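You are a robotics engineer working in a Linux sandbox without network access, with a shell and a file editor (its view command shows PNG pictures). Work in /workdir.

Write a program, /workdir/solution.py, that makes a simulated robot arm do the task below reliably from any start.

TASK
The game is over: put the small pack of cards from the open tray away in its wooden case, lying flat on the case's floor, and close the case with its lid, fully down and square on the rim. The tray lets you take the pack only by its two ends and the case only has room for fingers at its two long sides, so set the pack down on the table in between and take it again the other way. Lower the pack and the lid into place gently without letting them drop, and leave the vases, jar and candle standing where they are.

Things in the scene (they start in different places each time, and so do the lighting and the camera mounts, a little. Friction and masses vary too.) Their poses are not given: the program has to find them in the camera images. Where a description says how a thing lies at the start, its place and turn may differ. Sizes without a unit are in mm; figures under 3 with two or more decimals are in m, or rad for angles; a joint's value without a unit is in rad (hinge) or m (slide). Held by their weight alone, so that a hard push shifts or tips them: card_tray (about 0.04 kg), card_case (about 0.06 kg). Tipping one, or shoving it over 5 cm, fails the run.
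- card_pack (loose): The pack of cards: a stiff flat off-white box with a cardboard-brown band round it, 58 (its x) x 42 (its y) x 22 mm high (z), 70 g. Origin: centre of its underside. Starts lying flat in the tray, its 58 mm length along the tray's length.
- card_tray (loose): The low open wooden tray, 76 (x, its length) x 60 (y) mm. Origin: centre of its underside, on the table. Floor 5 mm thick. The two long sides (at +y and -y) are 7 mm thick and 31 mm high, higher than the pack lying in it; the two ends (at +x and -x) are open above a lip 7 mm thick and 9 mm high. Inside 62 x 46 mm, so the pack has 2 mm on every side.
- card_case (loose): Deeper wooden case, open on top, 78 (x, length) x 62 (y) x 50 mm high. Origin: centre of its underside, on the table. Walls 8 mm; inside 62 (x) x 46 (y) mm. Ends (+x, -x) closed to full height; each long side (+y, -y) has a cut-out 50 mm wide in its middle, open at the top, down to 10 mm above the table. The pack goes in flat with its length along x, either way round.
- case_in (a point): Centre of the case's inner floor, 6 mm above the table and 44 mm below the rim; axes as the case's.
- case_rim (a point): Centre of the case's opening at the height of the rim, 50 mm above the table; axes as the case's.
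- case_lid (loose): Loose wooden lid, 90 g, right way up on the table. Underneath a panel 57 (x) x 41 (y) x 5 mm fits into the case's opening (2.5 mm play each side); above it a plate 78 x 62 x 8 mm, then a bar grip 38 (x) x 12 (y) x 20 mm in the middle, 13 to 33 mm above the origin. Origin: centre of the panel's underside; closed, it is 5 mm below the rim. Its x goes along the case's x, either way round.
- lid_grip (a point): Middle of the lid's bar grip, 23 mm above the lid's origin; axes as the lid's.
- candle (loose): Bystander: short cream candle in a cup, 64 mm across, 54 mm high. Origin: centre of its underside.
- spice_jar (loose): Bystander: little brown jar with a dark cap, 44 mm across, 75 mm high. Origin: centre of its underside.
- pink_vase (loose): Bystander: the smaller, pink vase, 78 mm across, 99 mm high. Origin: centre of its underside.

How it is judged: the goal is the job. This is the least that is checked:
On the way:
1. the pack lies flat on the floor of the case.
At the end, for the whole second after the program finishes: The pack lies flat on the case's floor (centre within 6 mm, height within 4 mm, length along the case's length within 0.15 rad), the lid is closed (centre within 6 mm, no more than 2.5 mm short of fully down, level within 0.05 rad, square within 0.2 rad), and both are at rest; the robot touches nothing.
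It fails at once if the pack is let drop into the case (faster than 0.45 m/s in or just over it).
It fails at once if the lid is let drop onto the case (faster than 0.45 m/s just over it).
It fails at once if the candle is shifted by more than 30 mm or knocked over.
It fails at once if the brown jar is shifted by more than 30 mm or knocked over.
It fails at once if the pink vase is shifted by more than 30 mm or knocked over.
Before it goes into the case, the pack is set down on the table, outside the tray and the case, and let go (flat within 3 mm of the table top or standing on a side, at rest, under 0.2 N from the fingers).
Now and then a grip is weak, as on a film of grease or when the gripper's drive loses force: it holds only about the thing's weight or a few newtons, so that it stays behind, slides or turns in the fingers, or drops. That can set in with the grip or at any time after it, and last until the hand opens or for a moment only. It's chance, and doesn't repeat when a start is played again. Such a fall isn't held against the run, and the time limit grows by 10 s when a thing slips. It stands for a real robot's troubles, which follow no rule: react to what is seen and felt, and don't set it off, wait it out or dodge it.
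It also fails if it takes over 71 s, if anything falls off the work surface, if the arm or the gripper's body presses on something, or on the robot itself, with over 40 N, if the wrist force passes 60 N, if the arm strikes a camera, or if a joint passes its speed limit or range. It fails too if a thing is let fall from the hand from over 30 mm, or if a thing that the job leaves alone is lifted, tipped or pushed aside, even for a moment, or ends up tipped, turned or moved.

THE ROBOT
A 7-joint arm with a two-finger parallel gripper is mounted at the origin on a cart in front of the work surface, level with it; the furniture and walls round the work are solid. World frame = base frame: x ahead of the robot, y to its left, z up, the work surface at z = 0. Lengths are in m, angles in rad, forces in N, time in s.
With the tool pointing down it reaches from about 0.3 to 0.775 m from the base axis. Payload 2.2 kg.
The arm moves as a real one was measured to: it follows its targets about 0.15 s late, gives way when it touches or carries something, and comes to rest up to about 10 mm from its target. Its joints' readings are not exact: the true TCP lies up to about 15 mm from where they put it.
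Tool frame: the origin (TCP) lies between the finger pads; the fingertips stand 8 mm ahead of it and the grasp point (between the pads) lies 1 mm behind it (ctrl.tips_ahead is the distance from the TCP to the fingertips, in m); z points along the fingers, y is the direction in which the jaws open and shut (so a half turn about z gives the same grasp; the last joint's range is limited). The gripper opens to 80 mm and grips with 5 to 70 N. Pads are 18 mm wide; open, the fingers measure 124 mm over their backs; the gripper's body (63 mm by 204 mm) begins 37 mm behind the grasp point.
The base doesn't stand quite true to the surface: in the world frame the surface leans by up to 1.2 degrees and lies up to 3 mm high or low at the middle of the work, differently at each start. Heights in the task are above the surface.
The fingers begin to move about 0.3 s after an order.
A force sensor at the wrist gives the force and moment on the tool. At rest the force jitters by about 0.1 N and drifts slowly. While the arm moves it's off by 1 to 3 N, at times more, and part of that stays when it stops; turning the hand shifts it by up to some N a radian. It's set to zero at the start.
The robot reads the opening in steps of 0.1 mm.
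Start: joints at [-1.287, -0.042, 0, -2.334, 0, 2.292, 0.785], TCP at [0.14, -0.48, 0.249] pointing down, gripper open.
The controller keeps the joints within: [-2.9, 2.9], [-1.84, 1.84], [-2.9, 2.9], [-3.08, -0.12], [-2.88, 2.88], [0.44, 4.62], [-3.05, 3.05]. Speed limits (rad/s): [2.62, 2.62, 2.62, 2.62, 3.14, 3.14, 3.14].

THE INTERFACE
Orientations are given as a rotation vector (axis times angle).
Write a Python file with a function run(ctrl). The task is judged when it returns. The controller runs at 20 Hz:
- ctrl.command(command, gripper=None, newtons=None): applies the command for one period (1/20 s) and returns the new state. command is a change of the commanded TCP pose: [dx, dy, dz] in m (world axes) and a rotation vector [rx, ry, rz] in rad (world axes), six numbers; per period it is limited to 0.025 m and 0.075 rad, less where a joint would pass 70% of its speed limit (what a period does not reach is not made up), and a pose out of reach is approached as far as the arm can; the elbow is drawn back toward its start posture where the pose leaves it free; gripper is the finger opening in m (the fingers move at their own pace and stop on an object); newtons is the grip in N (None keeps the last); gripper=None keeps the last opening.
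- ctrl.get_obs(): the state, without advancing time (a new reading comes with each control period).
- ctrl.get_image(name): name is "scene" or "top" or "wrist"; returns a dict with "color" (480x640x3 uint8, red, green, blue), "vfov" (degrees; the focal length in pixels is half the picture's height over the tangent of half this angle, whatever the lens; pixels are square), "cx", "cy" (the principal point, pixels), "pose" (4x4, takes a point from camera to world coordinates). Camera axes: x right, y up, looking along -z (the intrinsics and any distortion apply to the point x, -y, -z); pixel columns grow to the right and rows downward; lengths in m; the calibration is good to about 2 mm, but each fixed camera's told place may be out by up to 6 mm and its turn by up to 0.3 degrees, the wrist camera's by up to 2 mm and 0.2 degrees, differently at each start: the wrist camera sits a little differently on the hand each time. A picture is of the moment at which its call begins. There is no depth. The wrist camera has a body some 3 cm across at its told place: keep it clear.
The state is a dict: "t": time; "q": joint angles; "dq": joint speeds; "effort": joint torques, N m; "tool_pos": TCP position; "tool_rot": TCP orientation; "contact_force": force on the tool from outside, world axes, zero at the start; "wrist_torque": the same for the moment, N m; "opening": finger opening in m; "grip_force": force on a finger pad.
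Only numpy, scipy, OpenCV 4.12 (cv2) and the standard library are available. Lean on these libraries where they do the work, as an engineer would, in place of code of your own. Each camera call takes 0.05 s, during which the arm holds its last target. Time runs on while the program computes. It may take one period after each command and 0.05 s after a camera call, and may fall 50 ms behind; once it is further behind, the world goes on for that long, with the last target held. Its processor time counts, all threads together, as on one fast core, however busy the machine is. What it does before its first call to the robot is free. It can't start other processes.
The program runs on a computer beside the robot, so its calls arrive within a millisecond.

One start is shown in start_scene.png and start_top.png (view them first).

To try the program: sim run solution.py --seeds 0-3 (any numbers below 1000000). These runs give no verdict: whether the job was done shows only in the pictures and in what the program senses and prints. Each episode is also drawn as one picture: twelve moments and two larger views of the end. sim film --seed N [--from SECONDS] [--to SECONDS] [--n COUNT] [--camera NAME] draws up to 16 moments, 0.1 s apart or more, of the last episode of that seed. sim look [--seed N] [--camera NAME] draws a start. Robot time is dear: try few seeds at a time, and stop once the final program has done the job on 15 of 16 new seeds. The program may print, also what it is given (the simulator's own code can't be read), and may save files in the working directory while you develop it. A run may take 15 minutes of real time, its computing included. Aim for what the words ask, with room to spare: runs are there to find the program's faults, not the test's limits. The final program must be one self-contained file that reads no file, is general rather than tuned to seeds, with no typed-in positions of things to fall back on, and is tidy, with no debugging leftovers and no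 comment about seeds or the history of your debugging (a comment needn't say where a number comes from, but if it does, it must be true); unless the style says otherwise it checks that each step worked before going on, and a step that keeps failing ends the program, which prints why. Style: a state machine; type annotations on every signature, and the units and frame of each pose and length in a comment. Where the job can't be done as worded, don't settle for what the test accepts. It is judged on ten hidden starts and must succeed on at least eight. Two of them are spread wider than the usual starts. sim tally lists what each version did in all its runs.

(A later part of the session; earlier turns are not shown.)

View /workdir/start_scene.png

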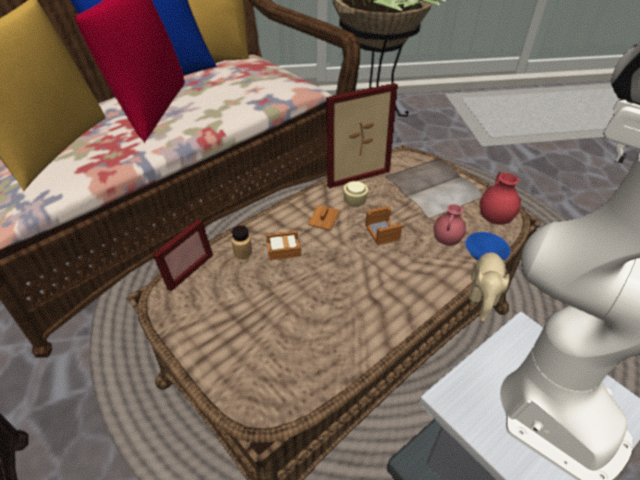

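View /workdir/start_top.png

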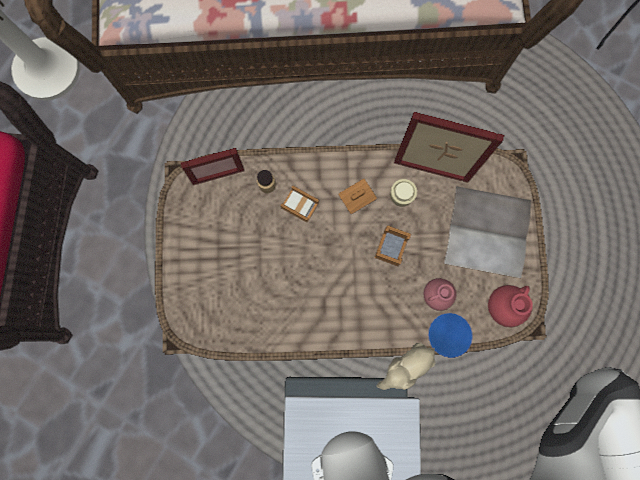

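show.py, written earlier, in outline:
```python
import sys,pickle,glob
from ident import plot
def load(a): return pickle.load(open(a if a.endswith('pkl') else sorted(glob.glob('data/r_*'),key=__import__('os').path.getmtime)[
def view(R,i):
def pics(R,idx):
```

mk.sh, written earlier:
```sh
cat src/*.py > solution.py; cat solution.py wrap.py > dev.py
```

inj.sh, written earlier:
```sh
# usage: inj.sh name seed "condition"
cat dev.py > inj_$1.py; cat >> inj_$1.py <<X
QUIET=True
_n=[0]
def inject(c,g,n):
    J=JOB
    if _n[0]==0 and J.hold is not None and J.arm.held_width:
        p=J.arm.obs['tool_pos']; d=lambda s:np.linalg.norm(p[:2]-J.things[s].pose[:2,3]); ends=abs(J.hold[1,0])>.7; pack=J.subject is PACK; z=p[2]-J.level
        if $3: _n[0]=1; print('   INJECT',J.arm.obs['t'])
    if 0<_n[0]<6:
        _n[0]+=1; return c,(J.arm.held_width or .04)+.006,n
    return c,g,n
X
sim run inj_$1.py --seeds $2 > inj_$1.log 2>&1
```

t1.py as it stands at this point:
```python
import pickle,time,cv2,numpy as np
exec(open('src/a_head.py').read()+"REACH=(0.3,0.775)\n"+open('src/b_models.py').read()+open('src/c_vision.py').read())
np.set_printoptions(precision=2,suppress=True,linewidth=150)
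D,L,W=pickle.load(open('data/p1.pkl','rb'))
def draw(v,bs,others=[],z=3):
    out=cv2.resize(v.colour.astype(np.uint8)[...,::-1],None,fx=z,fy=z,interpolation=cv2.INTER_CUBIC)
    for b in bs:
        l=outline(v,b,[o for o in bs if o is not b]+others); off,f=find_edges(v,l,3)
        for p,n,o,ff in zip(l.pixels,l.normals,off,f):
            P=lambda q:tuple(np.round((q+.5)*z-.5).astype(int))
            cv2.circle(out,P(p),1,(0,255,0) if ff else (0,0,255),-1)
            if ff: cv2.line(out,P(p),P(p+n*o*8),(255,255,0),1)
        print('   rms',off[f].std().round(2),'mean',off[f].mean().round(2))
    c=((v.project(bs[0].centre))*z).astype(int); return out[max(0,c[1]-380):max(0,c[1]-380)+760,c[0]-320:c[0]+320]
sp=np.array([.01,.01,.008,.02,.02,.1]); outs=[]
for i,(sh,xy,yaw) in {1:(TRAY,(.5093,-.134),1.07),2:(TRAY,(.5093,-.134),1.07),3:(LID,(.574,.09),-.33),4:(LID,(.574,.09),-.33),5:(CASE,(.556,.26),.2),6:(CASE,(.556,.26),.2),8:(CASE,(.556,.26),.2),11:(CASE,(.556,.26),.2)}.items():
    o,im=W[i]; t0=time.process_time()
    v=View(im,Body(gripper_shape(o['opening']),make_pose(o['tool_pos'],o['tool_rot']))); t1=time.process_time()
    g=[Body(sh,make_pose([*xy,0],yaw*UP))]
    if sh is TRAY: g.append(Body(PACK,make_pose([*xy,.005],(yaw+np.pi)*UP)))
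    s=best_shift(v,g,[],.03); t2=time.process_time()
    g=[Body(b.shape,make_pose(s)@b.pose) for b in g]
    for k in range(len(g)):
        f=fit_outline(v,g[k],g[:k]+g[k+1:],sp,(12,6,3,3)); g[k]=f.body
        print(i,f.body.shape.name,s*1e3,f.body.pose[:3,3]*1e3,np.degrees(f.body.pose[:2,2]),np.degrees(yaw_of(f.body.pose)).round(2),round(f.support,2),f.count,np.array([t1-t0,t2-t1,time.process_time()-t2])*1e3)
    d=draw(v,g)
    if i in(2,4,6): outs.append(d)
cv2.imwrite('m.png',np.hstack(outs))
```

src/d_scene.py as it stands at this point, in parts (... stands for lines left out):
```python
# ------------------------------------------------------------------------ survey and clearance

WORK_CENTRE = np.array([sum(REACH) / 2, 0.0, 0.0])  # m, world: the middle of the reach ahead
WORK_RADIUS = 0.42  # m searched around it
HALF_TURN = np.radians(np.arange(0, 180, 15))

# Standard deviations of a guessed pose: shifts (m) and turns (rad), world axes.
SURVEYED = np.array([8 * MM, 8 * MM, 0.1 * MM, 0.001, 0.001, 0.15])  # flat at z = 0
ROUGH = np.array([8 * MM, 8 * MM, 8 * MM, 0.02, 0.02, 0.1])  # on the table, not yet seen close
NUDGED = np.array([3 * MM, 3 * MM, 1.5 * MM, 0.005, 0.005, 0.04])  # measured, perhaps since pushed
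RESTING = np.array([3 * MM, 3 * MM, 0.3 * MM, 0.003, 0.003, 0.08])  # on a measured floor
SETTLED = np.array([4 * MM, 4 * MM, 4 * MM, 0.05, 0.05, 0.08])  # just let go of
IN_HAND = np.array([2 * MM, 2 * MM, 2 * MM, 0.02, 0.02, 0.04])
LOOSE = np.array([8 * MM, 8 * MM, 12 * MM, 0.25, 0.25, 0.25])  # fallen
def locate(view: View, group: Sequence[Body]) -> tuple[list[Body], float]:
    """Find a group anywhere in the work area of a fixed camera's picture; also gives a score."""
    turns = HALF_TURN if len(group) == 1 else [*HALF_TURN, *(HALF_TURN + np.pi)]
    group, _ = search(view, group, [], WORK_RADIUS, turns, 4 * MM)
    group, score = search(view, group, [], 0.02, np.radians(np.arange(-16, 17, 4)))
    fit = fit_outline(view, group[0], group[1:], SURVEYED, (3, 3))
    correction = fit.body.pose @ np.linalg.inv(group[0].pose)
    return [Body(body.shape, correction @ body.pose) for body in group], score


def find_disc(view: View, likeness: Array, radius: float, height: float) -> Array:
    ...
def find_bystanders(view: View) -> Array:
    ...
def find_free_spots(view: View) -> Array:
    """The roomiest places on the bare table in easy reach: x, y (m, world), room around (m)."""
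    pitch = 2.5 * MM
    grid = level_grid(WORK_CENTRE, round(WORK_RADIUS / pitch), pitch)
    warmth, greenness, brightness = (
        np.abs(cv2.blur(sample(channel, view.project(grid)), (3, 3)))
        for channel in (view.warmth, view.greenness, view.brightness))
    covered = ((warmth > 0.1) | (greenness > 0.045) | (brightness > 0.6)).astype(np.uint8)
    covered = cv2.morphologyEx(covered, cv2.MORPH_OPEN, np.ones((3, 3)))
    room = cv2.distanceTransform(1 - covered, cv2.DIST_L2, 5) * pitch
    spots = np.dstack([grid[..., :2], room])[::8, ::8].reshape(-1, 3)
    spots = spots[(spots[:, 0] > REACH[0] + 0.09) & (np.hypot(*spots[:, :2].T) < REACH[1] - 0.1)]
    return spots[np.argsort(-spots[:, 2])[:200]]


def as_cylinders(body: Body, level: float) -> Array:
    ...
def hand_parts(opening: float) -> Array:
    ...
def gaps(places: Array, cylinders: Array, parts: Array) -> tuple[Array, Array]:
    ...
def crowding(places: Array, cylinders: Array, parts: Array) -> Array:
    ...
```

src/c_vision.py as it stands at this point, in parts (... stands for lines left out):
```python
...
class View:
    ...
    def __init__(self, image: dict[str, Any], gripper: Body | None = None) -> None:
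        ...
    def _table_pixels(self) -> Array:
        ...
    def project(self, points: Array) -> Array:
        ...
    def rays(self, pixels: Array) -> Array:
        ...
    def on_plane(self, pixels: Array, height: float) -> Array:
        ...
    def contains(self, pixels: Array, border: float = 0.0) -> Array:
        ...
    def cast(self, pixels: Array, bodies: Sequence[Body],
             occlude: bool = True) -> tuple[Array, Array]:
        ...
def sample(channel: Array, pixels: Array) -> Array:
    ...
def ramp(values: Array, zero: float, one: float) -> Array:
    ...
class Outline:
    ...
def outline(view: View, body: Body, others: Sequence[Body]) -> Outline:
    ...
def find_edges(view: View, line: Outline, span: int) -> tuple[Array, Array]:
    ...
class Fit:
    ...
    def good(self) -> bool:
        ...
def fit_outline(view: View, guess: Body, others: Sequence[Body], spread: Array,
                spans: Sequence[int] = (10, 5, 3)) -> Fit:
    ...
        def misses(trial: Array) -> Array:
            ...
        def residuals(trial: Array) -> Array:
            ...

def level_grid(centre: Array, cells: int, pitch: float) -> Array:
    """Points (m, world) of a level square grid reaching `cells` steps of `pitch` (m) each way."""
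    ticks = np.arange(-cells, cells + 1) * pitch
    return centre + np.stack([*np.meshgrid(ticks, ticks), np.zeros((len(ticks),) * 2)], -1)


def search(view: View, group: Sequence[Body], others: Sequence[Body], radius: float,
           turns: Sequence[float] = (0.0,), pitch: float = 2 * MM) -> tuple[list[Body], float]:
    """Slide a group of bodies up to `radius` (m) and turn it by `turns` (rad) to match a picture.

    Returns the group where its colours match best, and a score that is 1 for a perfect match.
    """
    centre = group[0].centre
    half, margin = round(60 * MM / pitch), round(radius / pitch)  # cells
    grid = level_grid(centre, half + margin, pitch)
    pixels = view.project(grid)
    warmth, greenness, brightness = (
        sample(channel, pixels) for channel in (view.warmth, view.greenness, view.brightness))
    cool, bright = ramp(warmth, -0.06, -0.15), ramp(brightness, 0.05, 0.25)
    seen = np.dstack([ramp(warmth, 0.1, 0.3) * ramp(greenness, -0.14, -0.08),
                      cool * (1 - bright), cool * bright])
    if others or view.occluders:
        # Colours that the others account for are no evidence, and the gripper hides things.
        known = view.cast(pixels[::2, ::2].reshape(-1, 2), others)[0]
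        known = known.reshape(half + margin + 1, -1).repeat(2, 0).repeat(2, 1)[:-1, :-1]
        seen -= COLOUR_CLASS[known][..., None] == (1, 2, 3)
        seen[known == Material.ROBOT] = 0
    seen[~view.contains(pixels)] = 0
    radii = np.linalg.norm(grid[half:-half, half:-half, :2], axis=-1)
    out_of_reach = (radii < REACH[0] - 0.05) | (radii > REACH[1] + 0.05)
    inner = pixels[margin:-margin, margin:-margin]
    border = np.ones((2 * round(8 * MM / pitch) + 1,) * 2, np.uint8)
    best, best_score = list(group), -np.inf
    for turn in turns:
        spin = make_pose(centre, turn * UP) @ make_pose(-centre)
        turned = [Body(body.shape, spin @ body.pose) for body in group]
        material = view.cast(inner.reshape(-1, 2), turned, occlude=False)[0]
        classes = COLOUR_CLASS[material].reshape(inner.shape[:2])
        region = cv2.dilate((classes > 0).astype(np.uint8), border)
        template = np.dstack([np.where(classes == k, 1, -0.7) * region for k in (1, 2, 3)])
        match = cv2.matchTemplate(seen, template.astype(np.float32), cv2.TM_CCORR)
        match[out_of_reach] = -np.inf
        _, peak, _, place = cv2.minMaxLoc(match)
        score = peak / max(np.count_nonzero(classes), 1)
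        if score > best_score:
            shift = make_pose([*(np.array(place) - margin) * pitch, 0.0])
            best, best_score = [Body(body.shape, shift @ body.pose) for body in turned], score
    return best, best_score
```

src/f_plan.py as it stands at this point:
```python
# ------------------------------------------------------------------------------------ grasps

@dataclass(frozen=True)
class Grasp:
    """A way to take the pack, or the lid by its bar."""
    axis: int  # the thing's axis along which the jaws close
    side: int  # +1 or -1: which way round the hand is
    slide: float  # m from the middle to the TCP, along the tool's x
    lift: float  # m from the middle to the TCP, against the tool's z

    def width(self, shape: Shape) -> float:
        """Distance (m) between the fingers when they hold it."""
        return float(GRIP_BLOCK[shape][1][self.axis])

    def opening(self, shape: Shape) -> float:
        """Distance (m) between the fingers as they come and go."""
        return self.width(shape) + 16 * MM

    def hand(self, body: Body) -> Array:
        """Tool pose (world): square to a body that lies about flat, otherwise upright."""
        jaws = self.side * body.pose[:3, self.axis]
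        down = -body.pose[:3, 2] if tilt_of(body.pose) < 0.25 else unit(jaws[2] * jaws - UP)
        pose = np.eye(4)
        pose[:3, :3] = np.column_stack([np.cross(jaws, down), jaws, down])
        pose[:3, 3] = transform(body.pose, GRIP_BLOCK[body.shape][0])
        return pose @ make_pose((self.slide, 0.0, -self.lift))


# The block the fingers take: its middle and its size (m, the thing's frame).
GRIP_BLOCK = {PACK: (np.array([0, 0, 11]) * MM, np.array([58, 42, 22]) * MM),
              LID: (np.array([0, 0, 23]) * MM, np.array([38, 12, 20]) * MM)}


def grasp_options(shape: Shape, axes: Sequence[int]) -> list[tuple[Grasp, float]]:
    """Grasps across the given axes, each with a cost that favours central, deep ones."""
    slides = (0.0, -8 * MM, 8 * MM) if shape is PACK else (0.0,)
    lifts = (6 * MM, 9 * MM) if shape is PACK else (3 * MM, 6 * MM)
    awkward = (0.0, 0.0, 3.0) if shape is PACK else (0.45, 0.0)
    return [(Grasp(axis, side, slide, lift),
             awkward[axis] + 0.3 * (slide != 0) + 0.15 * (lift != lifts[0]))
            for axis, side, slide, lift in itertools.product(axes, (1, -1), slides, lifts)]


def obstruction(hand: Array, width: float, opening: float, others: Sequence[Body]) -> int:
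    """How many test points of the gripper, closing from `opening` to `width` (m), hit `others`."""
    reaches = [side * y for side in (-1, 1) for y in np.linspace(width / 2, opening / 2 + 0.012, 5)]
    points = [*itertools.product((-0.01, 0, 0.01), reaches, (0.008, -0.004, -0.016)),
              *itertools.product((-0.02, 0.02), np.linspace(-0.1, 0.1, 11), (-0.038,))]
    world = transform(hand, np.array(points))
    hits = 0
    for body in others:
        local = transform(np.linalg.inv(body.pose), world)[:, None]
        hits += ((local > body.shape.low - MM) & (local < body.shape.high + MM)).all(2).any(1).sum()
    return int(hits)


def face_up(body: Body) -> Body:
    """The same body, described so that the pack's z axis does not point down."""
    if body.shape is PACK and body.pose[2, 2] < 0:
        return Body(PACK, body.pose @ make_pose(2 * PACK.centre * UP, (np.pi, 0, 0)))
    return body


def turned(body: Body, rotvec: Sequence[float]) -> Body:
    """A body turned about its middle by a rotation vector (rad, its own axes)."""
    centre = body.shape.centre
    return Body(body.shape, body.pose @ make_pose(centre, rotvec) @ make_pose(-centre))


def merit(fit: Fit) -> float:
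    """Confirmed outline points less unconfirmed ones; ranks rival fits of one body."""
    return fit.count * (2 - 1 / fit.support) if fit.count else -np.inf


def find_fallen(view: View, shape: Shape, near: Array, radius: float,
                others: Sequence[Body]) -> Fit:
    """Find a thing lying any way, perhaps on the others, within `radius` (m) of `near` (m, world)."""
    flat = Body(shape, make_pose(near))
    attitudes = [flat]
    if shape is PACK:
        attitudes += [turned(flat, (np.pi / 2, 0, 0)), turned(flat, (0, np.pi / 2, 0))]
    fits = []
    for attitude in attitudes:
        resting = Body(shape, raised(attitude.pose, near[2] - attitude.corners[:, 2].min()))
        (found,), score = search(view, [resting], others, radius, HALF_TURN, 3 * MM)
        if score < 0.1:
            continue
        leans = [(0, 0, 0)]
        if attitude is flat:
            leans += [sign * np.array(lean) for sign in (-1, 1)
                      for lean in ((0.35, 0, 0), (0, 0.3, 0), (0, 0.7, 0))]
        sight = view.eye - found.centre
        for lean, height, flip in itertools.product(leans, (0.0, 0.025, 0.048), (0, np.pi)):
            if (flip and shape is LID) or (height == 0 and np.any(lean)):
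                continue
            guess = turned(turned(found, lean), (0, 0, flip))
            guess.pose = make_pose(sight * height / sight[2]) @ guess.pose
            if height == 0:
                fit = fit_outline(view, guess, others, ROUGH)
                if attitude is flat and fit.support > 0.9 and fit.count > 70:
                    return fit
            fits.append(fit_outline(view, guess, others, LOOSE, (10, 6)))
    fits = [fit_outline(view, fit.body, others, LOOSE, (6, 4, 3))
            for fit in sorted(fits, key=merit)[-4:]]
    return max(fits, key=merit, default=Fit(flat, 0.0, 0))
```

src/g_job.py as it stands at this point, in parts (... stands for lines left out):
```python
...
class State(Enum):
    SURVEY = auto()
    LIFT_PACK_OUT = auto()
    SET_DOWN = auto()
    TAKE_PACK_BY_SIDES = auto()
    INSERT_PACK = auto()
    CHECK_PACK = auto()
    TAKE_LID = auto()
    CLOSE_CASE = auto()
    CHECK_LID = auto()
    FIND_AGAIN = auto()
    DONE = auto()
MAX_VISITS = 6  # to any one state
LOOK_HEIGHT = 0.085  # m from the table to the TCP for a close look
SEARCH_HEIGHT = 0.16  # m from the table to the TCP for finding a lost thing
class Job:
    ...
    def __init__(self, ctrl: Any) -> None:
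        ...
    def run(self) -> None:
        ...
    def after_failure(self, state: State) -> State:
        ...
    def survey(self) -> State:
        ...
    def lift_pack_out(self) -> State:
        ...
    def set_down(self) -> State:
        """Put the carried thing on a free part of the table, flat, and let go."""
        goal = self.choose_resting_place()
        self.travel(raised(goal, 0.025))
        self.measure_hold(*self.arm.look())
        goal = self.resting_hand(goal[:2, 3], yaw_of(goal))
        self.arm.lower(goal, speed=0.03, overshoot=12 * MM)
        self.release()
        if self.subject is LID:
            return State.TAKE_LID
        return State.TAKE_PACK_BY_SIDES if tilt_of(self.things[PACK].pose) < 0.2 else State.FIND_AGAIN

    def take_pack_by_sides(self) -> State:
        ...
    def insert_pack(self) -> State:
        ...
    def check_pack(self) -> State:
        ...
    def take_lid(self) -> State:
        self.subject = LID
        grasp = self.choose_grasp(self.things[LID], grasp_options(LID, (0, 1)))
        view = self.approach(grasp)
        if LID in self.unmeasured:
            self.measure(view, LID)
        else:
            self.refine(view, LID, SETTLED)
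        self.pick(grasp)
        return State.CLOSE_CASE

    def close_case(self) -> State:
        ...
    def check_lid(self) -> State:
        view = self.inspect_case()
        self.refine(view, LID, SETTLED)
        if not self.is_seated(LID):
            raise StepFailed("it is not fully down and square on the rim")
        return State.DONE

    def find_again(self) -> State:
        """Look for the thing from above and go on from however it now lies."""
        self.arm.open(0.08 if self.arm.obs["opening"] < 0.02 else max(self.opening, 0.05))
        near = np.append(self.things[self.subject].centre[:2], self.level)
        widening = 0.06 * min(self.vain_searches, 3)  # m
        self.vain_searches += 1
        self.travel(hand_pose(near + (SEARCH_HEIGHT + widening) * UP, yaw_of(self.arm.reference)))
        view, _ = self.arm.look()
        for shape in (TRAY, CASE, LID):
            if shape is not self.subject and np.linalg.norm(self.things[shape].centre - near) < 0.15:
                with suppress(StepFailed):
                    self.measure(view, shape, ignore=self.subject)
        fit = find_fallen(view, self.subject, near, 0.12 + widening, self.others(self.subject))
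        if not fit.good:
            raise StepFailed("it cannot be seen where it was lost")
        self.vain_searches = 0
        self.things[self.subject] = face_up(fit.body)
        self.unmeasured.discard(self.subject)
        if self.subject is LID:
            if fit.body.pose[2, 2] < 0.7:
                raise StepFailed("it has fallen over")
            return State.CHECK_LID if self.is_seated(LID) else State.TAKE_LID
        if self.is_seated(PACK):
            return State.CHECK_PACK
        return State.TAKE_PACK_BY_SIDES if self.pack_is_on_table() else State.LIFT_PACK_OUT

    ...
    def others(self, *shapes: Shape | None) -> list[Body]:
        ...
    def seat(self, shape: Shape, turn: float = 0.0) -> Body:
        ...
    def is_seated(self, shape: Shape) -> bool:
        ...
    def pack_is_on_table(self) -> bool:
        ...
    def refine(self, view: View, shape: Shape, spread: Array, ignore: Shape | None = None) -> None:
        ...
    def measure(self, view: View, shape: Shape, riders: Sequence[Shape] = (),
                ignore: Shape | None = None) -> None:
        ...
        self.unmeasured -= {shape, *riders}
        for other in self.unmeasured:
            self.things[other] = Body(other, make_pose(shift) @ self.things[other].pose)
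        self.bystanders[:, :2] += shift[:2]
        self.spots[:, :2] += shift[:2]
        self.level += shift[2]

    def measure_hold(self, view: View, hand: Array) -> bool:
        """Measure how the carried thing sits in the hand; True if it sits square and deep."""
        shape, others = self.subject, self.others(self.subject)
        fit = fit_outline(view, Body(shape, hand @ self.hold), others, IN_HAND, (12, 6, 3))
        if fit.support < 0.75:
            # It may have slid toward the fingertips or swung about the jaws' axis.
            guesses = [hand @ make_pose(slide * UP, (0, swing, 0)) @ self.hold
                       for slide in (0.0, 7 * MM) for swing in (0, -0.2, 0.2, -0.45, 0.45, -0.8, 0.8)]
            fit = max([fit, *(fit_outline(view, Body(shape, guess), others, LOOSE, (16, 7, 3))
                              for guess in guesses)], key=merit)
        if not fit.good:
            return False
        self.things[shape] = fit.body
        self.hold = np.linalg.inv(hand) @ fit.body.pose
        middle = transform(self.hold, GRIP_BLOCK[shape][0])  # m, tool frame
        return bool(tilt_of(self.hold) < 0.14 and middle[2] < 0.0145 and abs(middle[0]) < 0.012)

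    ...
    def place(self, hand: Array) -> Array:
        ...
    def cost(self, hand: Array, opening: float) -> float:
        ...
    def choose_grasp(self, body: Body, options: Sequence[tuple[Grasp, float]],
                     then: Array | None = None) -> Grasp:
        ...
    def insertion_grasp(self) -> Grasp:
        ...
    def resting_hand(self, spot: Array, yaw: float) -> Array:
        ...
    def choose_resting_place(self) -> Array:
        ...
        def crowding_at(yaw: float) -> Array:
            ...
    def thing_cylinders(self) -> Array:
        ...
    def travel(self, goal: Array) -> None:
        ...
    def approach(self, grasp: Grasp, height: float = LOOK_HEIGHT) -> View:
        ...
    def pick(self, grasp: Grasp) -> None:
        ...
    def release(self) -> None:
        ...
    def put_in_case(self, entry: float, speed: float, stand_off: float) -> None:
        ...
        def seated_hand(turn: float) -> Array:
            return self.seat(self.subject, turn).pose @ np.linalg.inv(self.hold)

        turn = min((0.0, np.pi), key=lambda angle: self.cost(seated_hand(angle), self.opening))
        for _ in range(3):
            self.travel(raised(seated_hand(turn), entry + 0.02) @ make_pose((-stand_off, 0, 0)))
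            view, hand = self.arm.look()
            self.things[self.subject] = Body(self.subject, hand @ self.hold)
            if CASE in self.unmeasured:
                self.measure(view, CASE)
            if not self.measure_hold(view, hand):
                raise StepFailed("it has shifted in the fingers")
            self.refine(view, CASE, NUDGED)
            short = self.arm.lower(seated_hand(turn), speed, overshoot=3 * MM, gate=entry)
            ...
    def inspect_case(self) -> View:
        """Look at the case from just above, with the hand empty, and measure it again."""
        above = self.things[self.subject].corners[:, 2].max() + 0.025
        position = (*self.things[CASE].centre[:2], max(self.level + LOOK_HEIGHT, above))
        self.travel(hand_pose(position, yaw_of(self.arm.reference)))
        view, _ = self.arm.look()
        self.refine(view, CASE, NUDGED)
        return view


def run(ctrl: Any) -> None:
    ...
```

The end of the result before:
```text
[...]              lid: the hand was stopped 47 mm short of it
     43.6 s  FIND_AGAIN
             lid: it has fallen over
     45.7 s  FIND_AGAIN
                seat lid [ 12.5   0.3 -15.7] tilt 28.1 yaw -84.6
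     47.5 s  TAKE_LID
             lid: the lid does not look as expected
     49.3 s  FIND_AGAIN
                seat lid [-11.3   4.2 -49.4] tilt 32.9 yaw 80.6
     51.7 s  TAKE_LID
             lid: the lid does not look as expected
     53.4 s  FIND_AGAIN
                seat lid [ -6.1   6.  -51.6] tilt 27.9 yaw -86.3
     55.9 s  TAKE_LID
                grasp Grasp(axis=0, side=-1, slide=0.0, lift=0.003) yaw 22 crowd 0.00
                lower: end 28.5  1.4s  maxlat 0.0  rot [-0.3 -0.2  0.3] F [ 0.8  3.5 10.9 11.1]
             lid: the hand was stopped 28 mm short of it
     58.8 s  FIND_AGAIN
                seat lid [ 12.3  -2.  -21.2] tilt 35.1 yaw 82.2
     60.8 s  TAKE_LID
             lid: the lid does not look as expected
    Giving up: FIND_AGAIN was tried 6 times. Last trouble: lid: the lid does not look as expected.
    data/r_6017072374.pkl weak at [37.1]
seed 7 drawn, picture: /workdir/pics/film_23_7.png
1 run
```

```bash
cd /workdir; python3 - <<'E'
from show import *
import subprocess
rows=[]
for fn,idx in (('5913154600',[4,5,6]),('5965001068',[7,8,9]),('6017072374',[11,12,13])):
    R=load('data/r_%s.pkl'%fn); pics(R,idx); rows.append(cv2.imread('m.png'))
cv2.imwrite('m.png',np.vstack(rows))
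E
```

View /workdir/m.png

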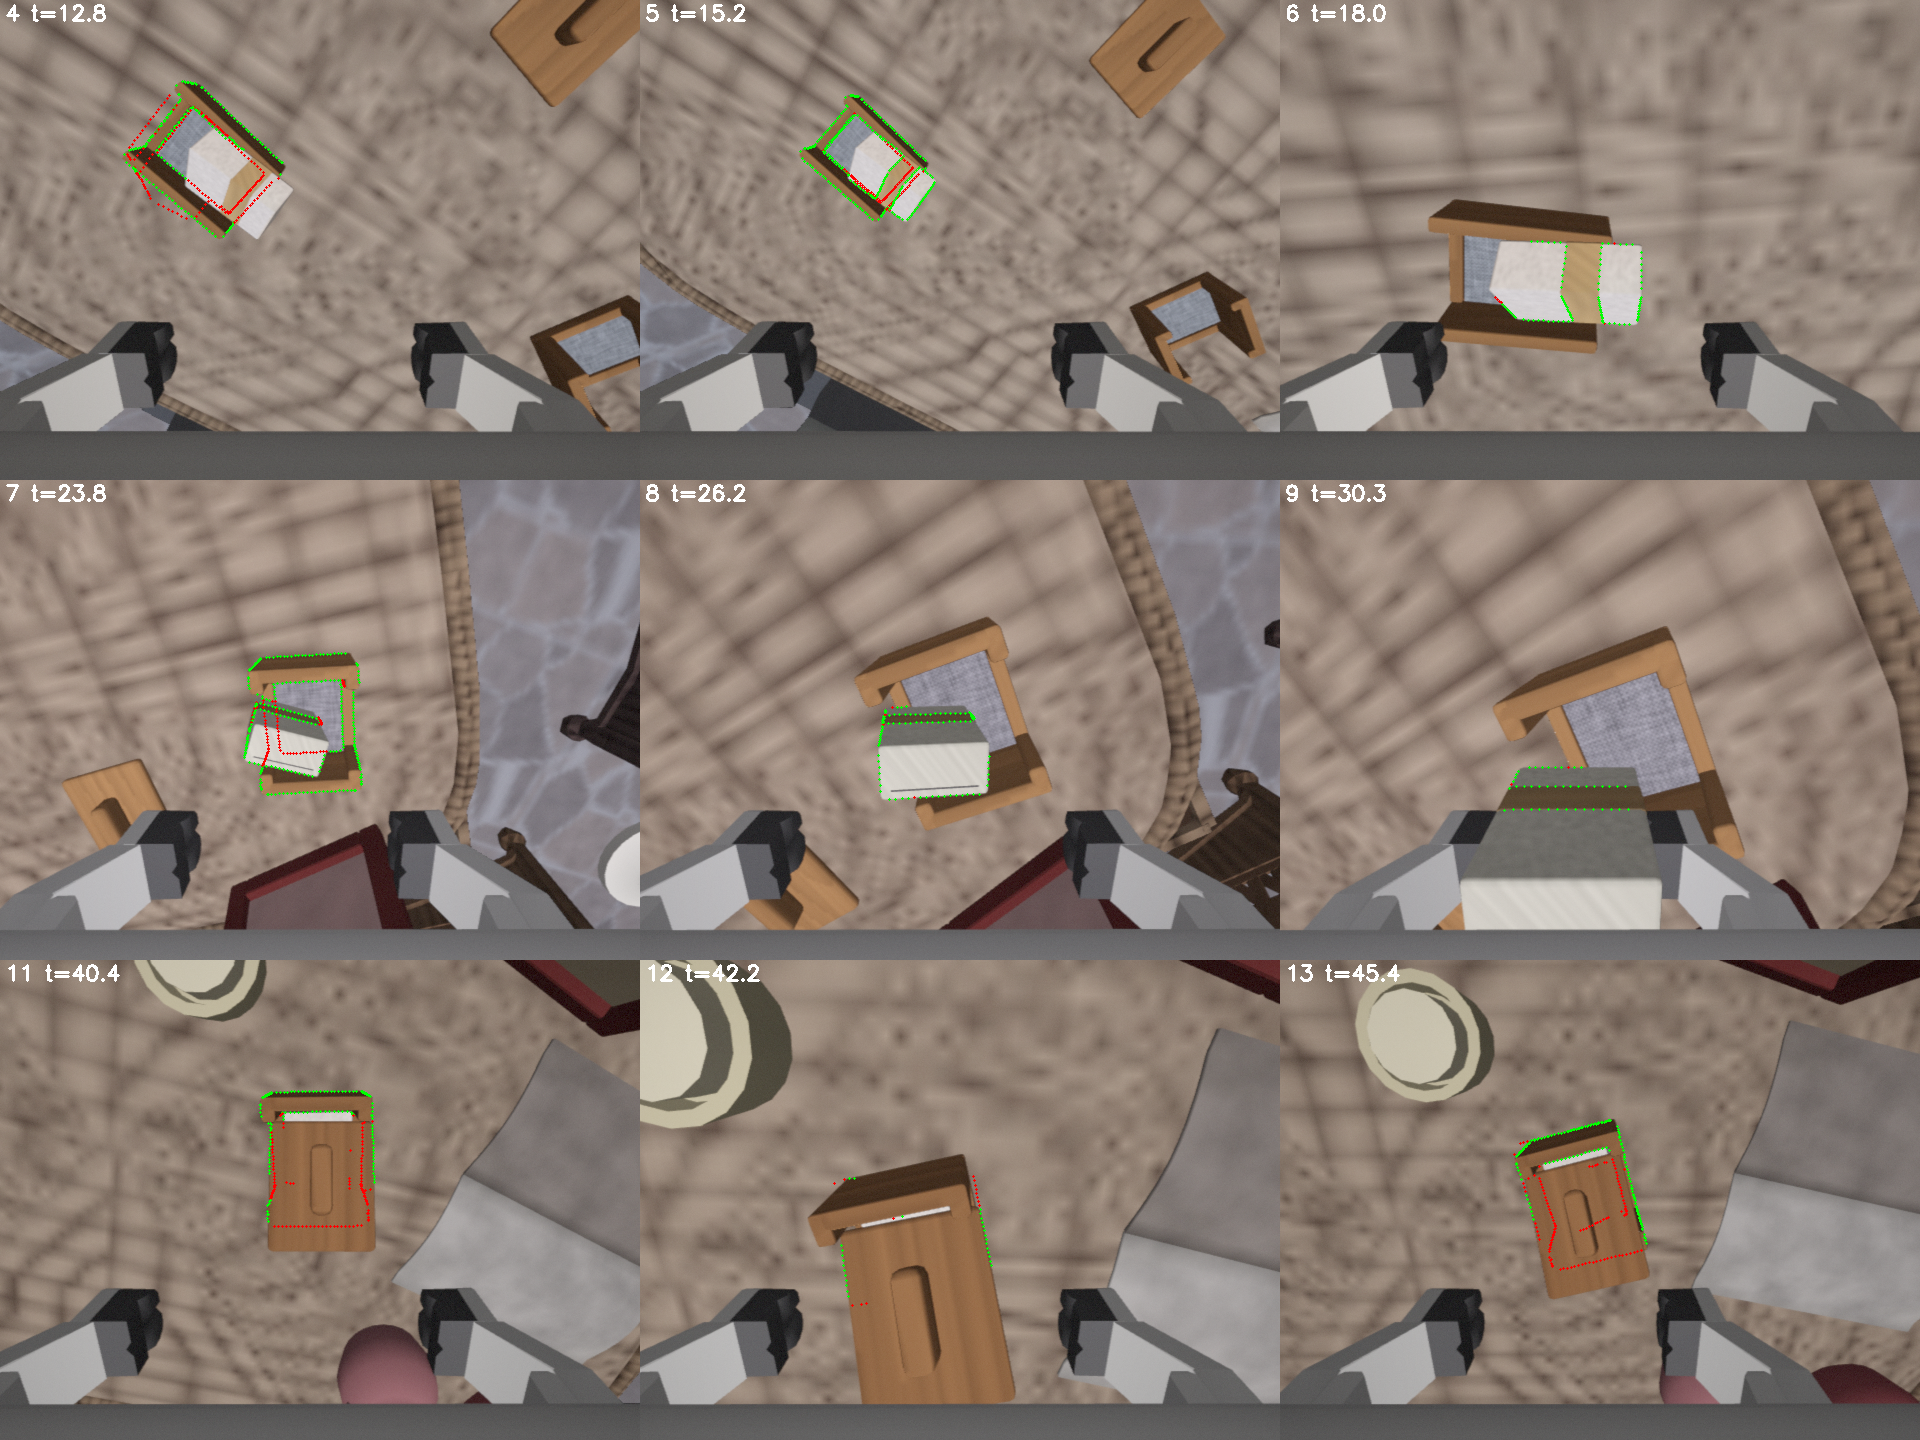

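```bash
cd /workdir; cat > ed.py <<'E'
def edit(fn,*pairs):
    s=open(fn).read()
    for a,b in pairs:
        assert a in s,(fn,a)
        s=s.replace(a,b)
    open(fn,'w').write(s)
def cut(fn,a,b,new):
    s=open(fn).read();i=s.index(a);j=s.index(b,i) if b else len(s);open(fn,'w').write(s[:i]+new+s[j:])
E
python3 - <<'E'
from ed import *
cut('src/c_vision.py',"    warmth, greenness, brightness = (\n        sample(channel, pixels)","    if others or view.occluders","    seen = colour_classes(view, pixels)\n")
edit('src/c_vision.py',("def search(",'''def colour_classes(view: View, pixels: Array) -> Array:
    """How brown, how grey and how white (each 0 to 1) a two-dimensional array of pixels is."""
    warmth, greenness, brightness = (
        sample(channel, pixels) for channel in (view.warmth, view.greenness, view.brightness))
    cool, bright = ramp(warmth, -0.06, -0.15), ramp(brightness, 0.05, 0.25)
    return np.dstack([ramp(warmth, 0.1, 0.3) * ramp(greenness, -0.14, -0.08),
                      cool * (1 - bright), cool * bright])


def explained_area(view: View, body: Body, others: Sequence[Body]) -> float:
    """Area (square pixels) that looks more as expected with a body in the scene than without."""
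    corners = view.project(body.corners)
    low, high = np.clip([corners.min(0), corners.max(0)], 0, view.size - 1)
    pixels = np.stack(np.meshgrid(*np.linspace(low, high, 32).T), -1)
    brown, grey, white = colour_classes(view, pixels).reshape(-1, 3).T
    # The pack's shaded faces look grey.
    likeness = np.array([1 - brown - grey - white, brown, grey, white + 0.8 * grey])
    present, absent = (COLOUR_CLASS[view.cast(pixels.reshape(-1, 2), bodies)[0]]
                       for bodies in ([body, *others], others))
    return float((present.choose(likeness) - absent.choose(likeness)).mean() * np.prod(high - low))


def search('''))
cut('src/f_plan.py',"def find_fallen",None,'''def find_fallen(view: View, shape: Shape, near: Array, radius: float,
                others: Sequence[Body]) -> Fit:
    """Find a thing lying any way, perhaps on the others, within `radius` (m) of `near` (m, world)."""
    turns = FULL_TURN if shape is PACK else HALF_TURN
    (flat,), _ = search(view, [Body(shape, make_pose(near))], others, radius, turns, 3 * MM)
    plain = fit_outline(view, flat, others, ROUGH)
    if plain.support > 0.9 and plain.count > 70 and abs(plain.body.pose[2, 3] - near[2]) < 0.012:
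        return plain
    # Each way of lying (a turn, rad, the thing's axes) with the leans tried on top of it.
    sizes = (0.35, 0.75) if shape is PACK else (0.2, 0.45)
    leans = [sign * size * axis for sign in (-1, 1) for size in sizes for axis in np.eye(3)[:2]]
    attitudes = [(np.zeros(3), leans)]
    if shape is PACK:
        attitudes += [((np.pi / 2, 0, 0), []), ((0, np.pi / 2, 0), []), ((0, -np.pi / 2, 0), [])]
    fits, sight = [plain], view.eye - flat.centre
    for (attitude, leans), height in itertools.product(attitudes, (0.005, 0.025, 0.045)):
        guess = turned(flat, attitude)
        rise = near[2] + height - guess.corners[:, 2].min()
        guess.pose = make_pose(sight * rise / sight[2]) @ guess.pose
        (guess,), _ = search(view, [guess], others, 0.036, turns[::1 if leans else 2], 3 * MM)
        fits += [fit_outline(view, turned(guess, lean), others, LOOSE, (12, 6))
                 for lean in [np.zeros(3), *leans]]

    def worth(fit: Fit) -> float:
        sunk = fit.body.corners[:, 2].min() < near[2] - 0.012
        return -np.inf if sunk else explained_area(view, fit.body, others) * fit.support

    finalists = sorted(fits, key=worth)[-5:]
    return max((fit_outline(view, fit.body, others, LOOSE, (8, 4, 3)) for fit in finalists), key=worth)


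''')
edit('src/d_scene.py',("HALF_TURN = np.radians(np.arange(0, 180, 15))\n","HALF_TURN = np.radians(np.arange(0, 180, 15))\nFULL_TURN = np.radians(np.arange(0, 360, 15))  # the pack's band is off centre\n"),("[*HALF_TURN, *(HALF_TURN + np.pi)]","FULL_TURN"))
E
sh mk.sh; cat > re2.py <<'E'
from show import *
import time
np.set_printoptions(precision=1,suppress=True)
outs=[]
for fn,i,i0 in eval(sys.argv[1]):
    R=load('data/r_%s.pkl'%fn);v=view(R,i)
    f=[f for f in R['F'] if f[0]==i0][-1];O=[Body(SH[a],b) for a,b in f[4]]
    near=v.occluders[0].pose[:3,3].copy();near[2]=dict(f[4])['case' if np.linalg.norm(dict(f[4])['case'][:2,3]-near[:2])<.15 else 'tray'][2,3]
    t=time.process_time();r=find_fallen(v,SH[f[1]],near,.12,O)
    print(fn,i,'%.2fs'%(time.process_time()-t),r.support,r.count,(r.body.centre-near)*1e3,np.degrees(tilt_of(r.body.pose)))
    o=np.ascontiguousarray(R['I'][i][1]['color'][...,::-1]).copy()
    for p in v.project(transform(r.body.pose,r.body.shape.points)): cv2.circle(o,tuple(p.round().astype(int)),0,(255,0,0),-1)
    c=v.project(r.body.centre).astype(int).clip(110,(530,370));outs.append(cv2.resize(o[c[1]-110:c[1]+110,c[0]-110:c[0]+110],None,fx=2,fy=2))
while len(outs)%4: outs.append(outs[0]*0)
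cv2.imwrite('m.png',np.vstack([np.hstack(outs[k:k+4]) for k in range(0,len(outs),4)]))
E
OMP_NUM_THREADS=1 python3 re2.py "[(5913154600,4,4),(5913154600,5,5),(5965001068,7,7),(6017072374,11,11),(6017072374,13,11),(6017072374,14,11),(5352803116,3,3),(5352803116,8,8)]"
```

View /workdir/m.png

```text
5913154600 4 1.08s 0.9459459459459459 105 [-6.7 50.6 28.1] 42.66118438609017
5913154600 5 1.05s 0.9719626168224299 104 [-9.6 48.5 27.7] 41.83622861055644
5965001068 7 1.08s 0.8376068376068376 98 [ 10.3 -13.8  38.5] 86.38370699807435
6017072374 11 0.65s 0.9895833333333334 95 [12.7 -6.6 56.3] 27.22370953931562
6017072374 13 0.60s 0.8333333333333334 80 [-15.6  -3.3  58.3] 19.82275218476317
6017072374 14 0.67s 0.7894736842105263 75 [-27.1   0.7  61.2] 16.055276706222813
5352803116 3 0.10s 0.9882352941176471 84 [ 2.7 -1.8 18.1] 0.4006980657139811
5352803116 8 0.10s 0.968 121 [-1.1 -0.9 13.1] 0.9909370381379727
```

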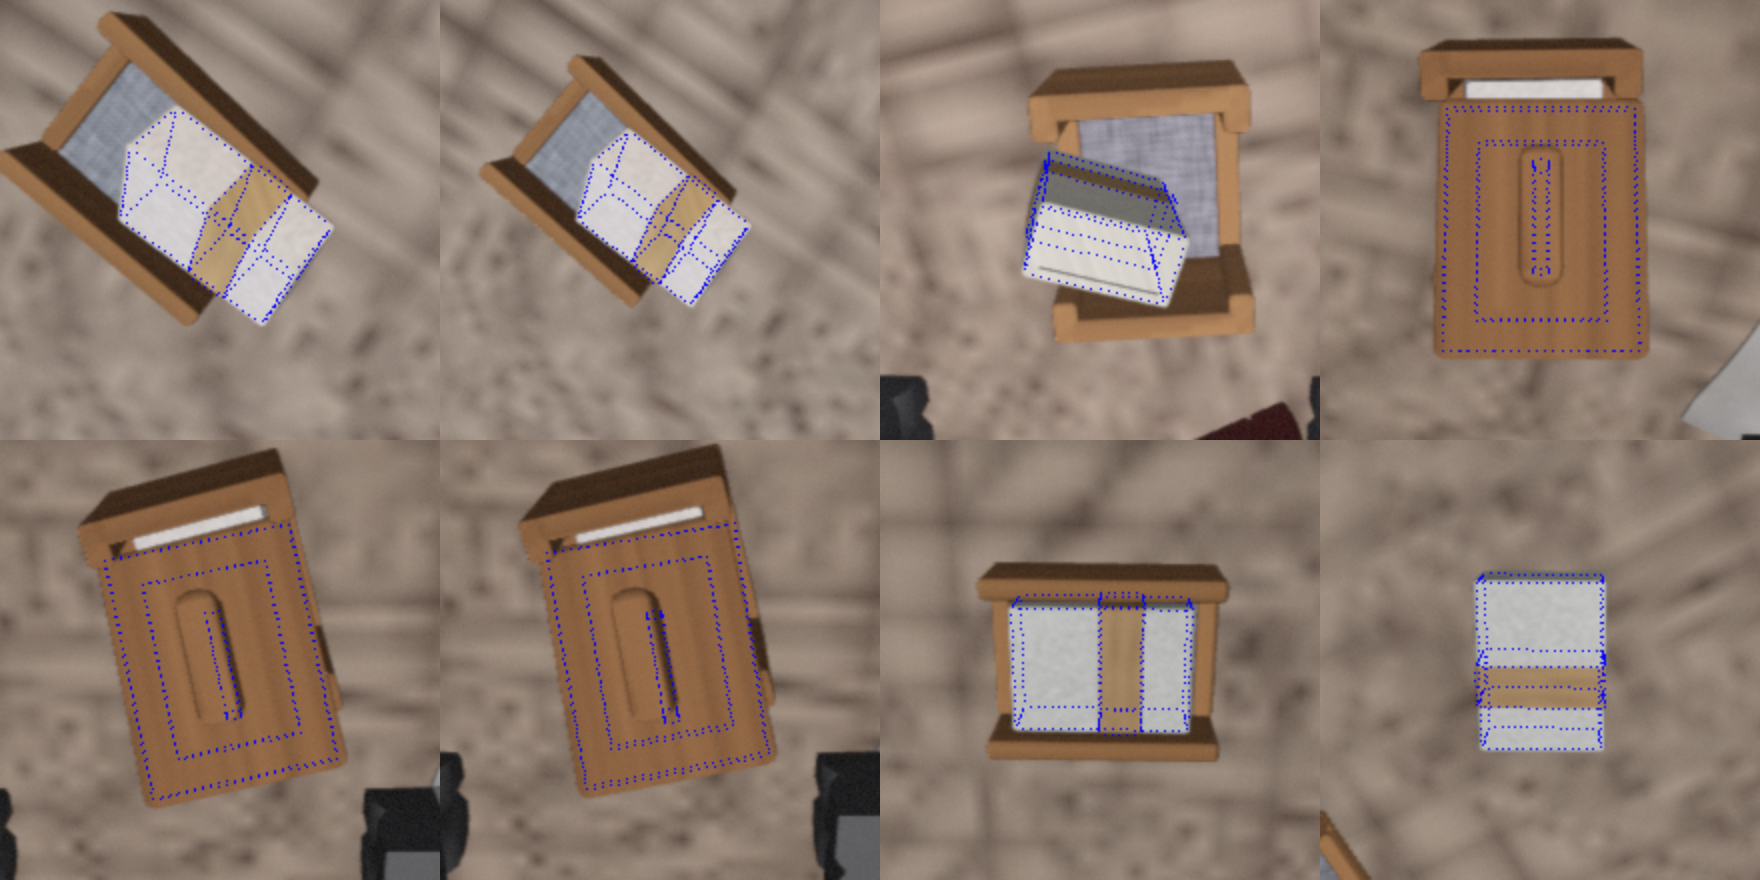

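```bash
cd /workdir; python3 - <<'E'
from ed import *
edit('src/f_plan.py',('''"""Tool pose (world): square to a body that lies about flat, otherwise upright."""''','''"""Tool pose (world): leaning with the body, but only a little."""'''),
("        down = -body.pose[:3, 2] if tilt_of(body.pose) < 0.25 else unit(jaws[2] * jaws - UP)\n",
"""        down = unit(jaws[2] * jaws - UP)
        lean = -body.pose[:3, 2] - down
        if tilt_of(body.pose) < 0.7:
            down = unit(down + lean * 0.25 / max(np.linalg.norm(lean), 0.25))
"""))
cut('src/g_job.py',"        for shape in (TRAY, CASE, LID):\n            if shape is not self.subject","        if self.subject is LID:\n            if fit.body.pose",'''        knocked = [body.shape for body in self.others(PACK, self.subject)
                   if np.linalg.norm(body.centre[:2] - near[:2]) < 0.1]
        for shape in knocked:
            with suppress(StepFailed):
                self.remeasure(view, shape, ignore=self.subject)
        fit = find_fallen(view, self.subject, near, 0.12 + widening, self.others(self.subject))
        if not fit.good:
            raise StepFailed("it cannot be seen where it was lost")
        self.vain_searches = 0
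        self.things[self.subject] = face_up(fit.body)
        self.unmeasured.discard(self.subject)
        for shape in knocked:
            with suppress(StepFailed):
                self.remeasure(view, shape)
''')
edit('src/g_job.py',("    def measure_hold(",'''    def remeasure(self, view: View, shape: Shape, ignore: Shape | None = None) -> None:
        """Measure a thing on the table that may have been knocked since it was last seen."""
        if shape not in self.unmeasured:
            with suppress(StepFailed):
                return self.refine(view, shape, NUDGED, ignore)
        self.measure(view, shape, [PACK] if shape is CASE and self.subject is LID else [], ignore)

    def measure_hold('''),
("""            if CASE in self.unmeasured:
                self.measure(view, CASE)
""","""            if self.subject is PACK:
                self.measure(view, CASE)
"""),
("            self.refine(view, CASE, NUDGED)\n            short","            self.remeasure(view, CASE)\n            short"),
("        self.refine(view, CASE, NUDGED)\n        return view","        self.remeasure(view, CASE)\n        return view"),
("""            self.refine(view, LID, SETTLED)
        self.pick""","""            self.refine(view, LID, SETTLED if tilt_of(self.things[LID].pose) < 0.1 else LOOSE)
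            if self.is_seated(LID):
                return State.CHECK_LID
        self.pick"""))
E
sh mk.sh
sh inj.sh F 7 "not pack and d(CASE)<.09" & sleep 2; sh inj.sh G 8 "not pack and d(CASE)<.016 and z<.105" & sleep 2; sh inj.sh H 9 "not pack and d(CASE)<.17" & sleep 2; sh inj.sh D 10 "pack and not ends and d(CASE)<.03" ; wait; cat inj_[FGHD].log | grep -v grasp
```

```text
seed 10: ran (72.56 s, 3.41 s of it while the program computed)
  peaks (forces smoothed over 0.04 s; joint_speed as a share of its limit): {'wrist_N': 7.12, 'joint_speed': 0.71}
  printed:
      0.1 s  SURVEY
      0.6 s  LIFT_PACK_OUT
                lower: end 0.3  2.5s  maxlat 1.3  rot [ 0.1 -0.1  0.7] F [-0.  -0.2 -0.2 -0.2]
      8.7 s  SET_DOWN
                lower: end 1.6  1.5s  maxlat 3.7  rot [-0.2  0.  -0. ] F [-0.9 -0.4  2.6  3.3]
     13.8 s  TAKE_PACK_BY_SIDES
                lower: end 0.4  1.9s  maxlat 2.1  rot [-0.  -0.   0.2] F [-0.2 -0.3 -0.1 -0.1]
     19.5 s  INSERT_PACK
       INJECT 20.7583
             pack: it slipped out of the fingers
     21.5 s  FIND_AGAIN
             pack: it cannot be seen where it was lost
     25.4 s  FIND_AGAIN
                seat pack [ -3.6 -10.9  28.5] tilt 84.8 yaw -85.3
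     28.2 s  LIFT_PACK_OUT
                seat pack [-3.3 -7.5 31.4] tilt 84.9 yaw -83.3
                lower: end 0.3  2.6s  maxlat 1.3  rot [-0.1  0.   0. ] F [1.5 2.4 3.7 3.2]
             pack: it does not sit square in the fingers
     34.3 s  SET_DOWN
                lower: end -5.4  2.0s  maxlat 1.5  rot [-0.4  0.   0.4] F [-0.8  1.8  3.2  3.6]
     40.4 s  FIND_AGAIN
                seat pack [-121.9  -43.   -10.1] tilt 0.4 yaw -0.5
     42.7 s  TAKE_PACK_BY_SIDES
                lower: end 0.2  2.0s  maxlat 1.4  rot [-0.1 -0.1  0. ] F [0.3 0.2 0.1 0.2]
     48.0 s  INSERT_PACK
                lower: end 1.0  4.2s  maxlat 0.5  rot [-0.1  0.   0. ] F [-0.5 -0.6  3.   2.1]
     55.6 s  CHECK_PACK
                seat pack [ 1.  -1.2  0.1] tilt 0.2 yaw 0.2
     57.4 s  TAKE_LID
                lower: end 0.3  2.6s  maxlat 2.5  rot [ 0.  -0.1  0.1] F [ 0.3  0.1 -0.  -0. ]
     64.2 s  CLOSE_CASE
                lower: end 1.1  2.1s  maxlat 0.8  rot [-0.4 -0.1 -0.1] F [-0.7 -1.   4.   0.4]
     70.1 s  CHECK_LID
                seat lid [0.6 0.7 1.2] tilt 0.1 yaw 0.3
     71.2 s  Done: the pack is in the case and the lid is closed.
    data/r_6168842263.pkl weak at [21.1, 33.4]
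seed 10 drawn, picture: /workdir/pics/film_27_10.png
1 run
seed 7: ran (84.37 s, 2.07 s of it while the program computed)
  peaks (forces smoothed over 0.04 s; joint_speed as a share of its limit): {'wrist_N': 5.91, 'joint_speed': 0.53}
  printed:
      0.1 s  SURVEY
      0.6 s  LIFT_PACK_OUT
                lower: end 0.1  2.3s  maxlat 1.1  rot [ 0.  -0.  -0.1] F [ 0.  -0.   0.1 -0.2]
      9.4 s  SET_DOWN
                lower: end -0.9  1.6s  maxlat 2.6  rot [-0.  -0.5 -0. ] F [-0.8 -1.   8.   1. ]
     14.7 s  TAKE_PACK_BY_SIDES
                lower: end 0.3  2.0s  maxlat 1.2  rot [ 0.  -0.   0.3] F [ 0.4 -0.1 -0.2 -0.1]
             pack: it slipped out of the fingers
     20.3 s  FIND_AGAIN
                seat pack [-11.2 163.8  -5.1] tilt 0.9 yaw 0.5
     23.0 s  TAKE_PACK_BY_SIDES
                lower: end 0.5  1.8s  maxlat 2.2  rot [ 0.2 -0.1  0. ] F [-0.8 -0.5 -0.   0.2]
     27.8 s  INSERT_PACK
             pack: it has shifted in the fingers
     30.4 s  SET_DOWN
                lower: end -1.1  1.6s  maxlat 2.7  rot [-0.1 -0.   0.1] F [-1.  -0.9  2.7  4. ]
     35.5 s  TAKE_PACK_BY_SIDES
                lower: end 0.2  2.0s  maxlat 1.5  rot [-0. -0.  0.] F [ 0.1 -0.3  0.  -0.1]
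     39.7 s  INSERT_PACK
                lower: end 1.0  4.2s  maxlat 0.7  rot [ 0.   0.  -0.1] F [-0.9 -0.7  5.9  1.1]
     46.5 s  CHECK_PACK
                seat pack [ 0.3 -1.8  0.9] tilt 0.2 yaw 0.4
     48.0 s  TAKE_LID
                lower: end 0.4  2.1s  maxlat 0.5  rot [-0.  -0.   0.1] F [ 0.  -0.1  0.   0. ]
     54.1 s  CLOSE_CASE
       INJECT 55.75
             lid: it slipped out of the fingers
     56.5 s  FIND_AGAIN
                seat lid [-16.1  -2.5  -2.5] tilt 28.3 yaw -0.6
     60.1 s  TAKE_LID
                seat lid [-15.9  -1.8  -2.6] tilt 28.1 yaw -0.5
                lower: end 0.1  2.4s  maxlat 1.9  rot [-0.1  0.2  0. ] F [-0.3 -0.1 -0.3 -0.3]
             lid: it does not sit square in the fingers
     65.5 s  SET_DOWN
                lower: end -7.4  2.1s  maxlat 5.2  rot [ 0.3  0.1 -0.4] F [-1.4 -1.7  2.3  1.3]
     71.0 s  TAKE_LID
                seat lid [-86.2 110.6 -43.7] tilt 0.5 yaw -0.3
                lower: end 0.1  2.4s  maxlat 0.7  rot [0.1 0.  0. ] F [-0.2 -0.2  0.1  0. ]
     76.8 s  CLOSE_CASE
                lower: end 0.7  2.6s  maxlat 0.6  rot [0.2 0.  0.4] F [1.5 1.9 3.3 3.6]
     81.8 s  CHECK_LID
                seat lid [ 0.6 -1.   0.9] tilt 0.3 yaw -0.2
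     83.0 s  Done: the pack is in the case and the lid is closed.
    data/r_6174540106.pkl weak at [19.8, 28.5, 56.1]
seed 7 drawn, picture: /workdir/pics/film_24_7.png
1 run
seed 8: ran (68.16 s, 2.86 s of it while the program computed)
  peaks (forces smoothed over 0.04 s; joint_speed as a share of its limit): {'wrist_N': 4.36, 'joint_speed': 0.49}
  printed:
      0.1 s  SURVEY
      0.6 s  LIFT_PACK_OUT
                lower: end 0.3  2.3s  maxlat 0.8  rot [ 0.2 -0.  -0.1] F [0.2 0.5 0.1 0. ]
     10.2 s  SET_DOWN
                lower: end 0.8  1.5s  maxlat 2.0  rot [ 0.1 -0.5 -0. ] F [-0.3  0.1  7.2  0.9]
     16.1 s  TAKE_PACK_BY_SIDES
                lower: end 0.3  2.0s  maxlat 1.4  rot [0.3 0.1 0. ] F [ 0.3  0.1 -0.2  0.1]
             pack: it does not sit square in the fingers
     21.9 s  SET_DOWN
                lower: end 0.2  1.6s  maxlat 0.7  rot [0.1 0.1 0. ] F [-0.6  1.1  4.   2.1]
     25.4 s  TAKE_PACK_BY_SIDES
                lower: end 0.1  2.2s  maxlat 2.5  rot [-0.   0.1  0. ] F [-0.6 -0.2 -0.2 -0.3]
             pack: it does not sit square in the fingers
     30.9 s  SET_DOWN
                lower: end 0.1  1.6s  maxlat 0.8  rot [0.  0.1 0. ] F [-0.6 -0.7  4.6  2.3]
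     34.4 s  TAKE_PACK_BY_SIDES
                lower: end 0.2  2.2s  maxlat 2.6  rot [-0.1  0.1  0.1] F [-0.1 -0.7 -0.2  0. ]
             pack: it does not sit square in the fingers
     39.9 s  SET_DOWN
                lower: end 0.1  1.6s  maxlat 1.0  rot [ 0.   0.1 -0. ] F [-0.7 -0.5  4.9  2.6]
     43.4 s  TAKE_PACK_BY_SIDES
                lower: end 0.2  2.2s  maxlat 2.6  rot [-0.1  0.1  0.1] F [ 0.3  0.3  0.2 -0.4]
             pack: it does not sit square in the fingers
     48.9 s  SET_DOWN
                lower: end 0.0  1.6s  maxlat 0.8  rot [ 0.   0.1 -0. ] F [-1.  -0.8  5.1  2.6]
     52.3 s  TAKE_PACK_BY_SIDES
                lower: end 0.1  2.2s  maxlat 2.6  rot [-0.1  0.1  0.1] F [0.6 0.2 0.1 0.1]
             pack: it does not sit square in the fingers
     57.9 s  SET_DOWN
                lower: end 0.0  1.6s  maxlat 1.0  rot [ 0.   0.1 -0. ] F [-0.5 -0.2  5.2  2.4]
     61.3 s  TAKE_PACK_BY_SIDES
                lower: end 0.1  2.2s  maxlat 2.6  rot [-0.1  0.1  0.1] F [-0.2  0.1 -0.3 -0.2]
             pack: it does not sit square in the fingers
    Giving up: SET_DOWN was tried 6 times. Last trouble: pack: it does not sit square in the fingers.
    data/r_6160236734.pkl weak at []
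seed 8 drawn, picture: /workdir/pics/film_25_8.png
1 run
seed 9: ran (54.93 s, 0.93 s of it while the program computed)
  peaks (forces smoothed over 0.04 s; joint_speed as a share of its limit): {'wrist_N': 6.07, 'joint_speed': 0.56}
  printed:
      0.1 s  SURVEY
      0.7 s  LIFT_PACK_OUT
                lower: end 0.2  2.3s  maxlat 0.5  rot [ 0.  -0.1  0. ] F [-0.2 -0.1 -0.2 -0.3]
      9.6 s  SET_DOWN
                lower: end 1.2  1.6s  maxlat 4.2  rot [-0.3 -0.   0.3] F [-1.  -1.1  4.9  3.2]
     14.8 s  TAKE_PACK_BY_SIDES
                lower: end 0.2  2.0s  maxlat 0.4  rot [0.  0.  0.2] F [-0.1 -0.1  0.1 -0.1]
     20.6 s  INSERT_PACK
                lower: end 0.7  4.5s  maxlat 1.7  rot [-0.   0.1  0. ] F [-0.7 -0.9  2.7  1.1]
     28.5 s  CHECK_PACK
                seat pack [ 0.7 -1.3  0.6] tilt 0.3 yaw 0.2
     30.3 s  TAKE_LID
                lower: end 0.1  2.5s  maxlat 2.2  rot [ 0.  -0.1  0.1] F [-0.2 -0.3 -0.1 -0.2]
     36.6 s  CLOSE_CASE
       INJECT 37.7083
             lid: it slipped out of the fingers
     38.4 s  FIND_AGAIN
                seat lid [ 92.3  -3.9 -43.9] tilt 0.8 yaw 31.9
     41.5 s  TAKE_LID
                seat lid [ 92.2  -3.2 -44.4] tilt 0.6 yaw 32.0
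                lower: end 0.1  2.5s  maxlat 1.9  rot [ 0.1 -0.   0.3] F [-0.2 -0.1 -0.2 -0. ]
     46.8 s  CLOSE_CASE
                lower: end 0.7  2.4s  maxlat 0.6  rot [-0.   0.2 -0. ] F [1.8 0.7 2.2 2.5]
     52.4 s  CHECK_LID
                seat lid [ 0.7 -0.2  0.8] tilt 0.1 yaw 0.3
     53.5 s  Done: the pack is in the case and the lid is closed.
    data/r_6149984836.pkl weak at [36.9, 38.1]
seed 9 drawn, picture: /workdir/pics/film_26_9.png
1 run
```

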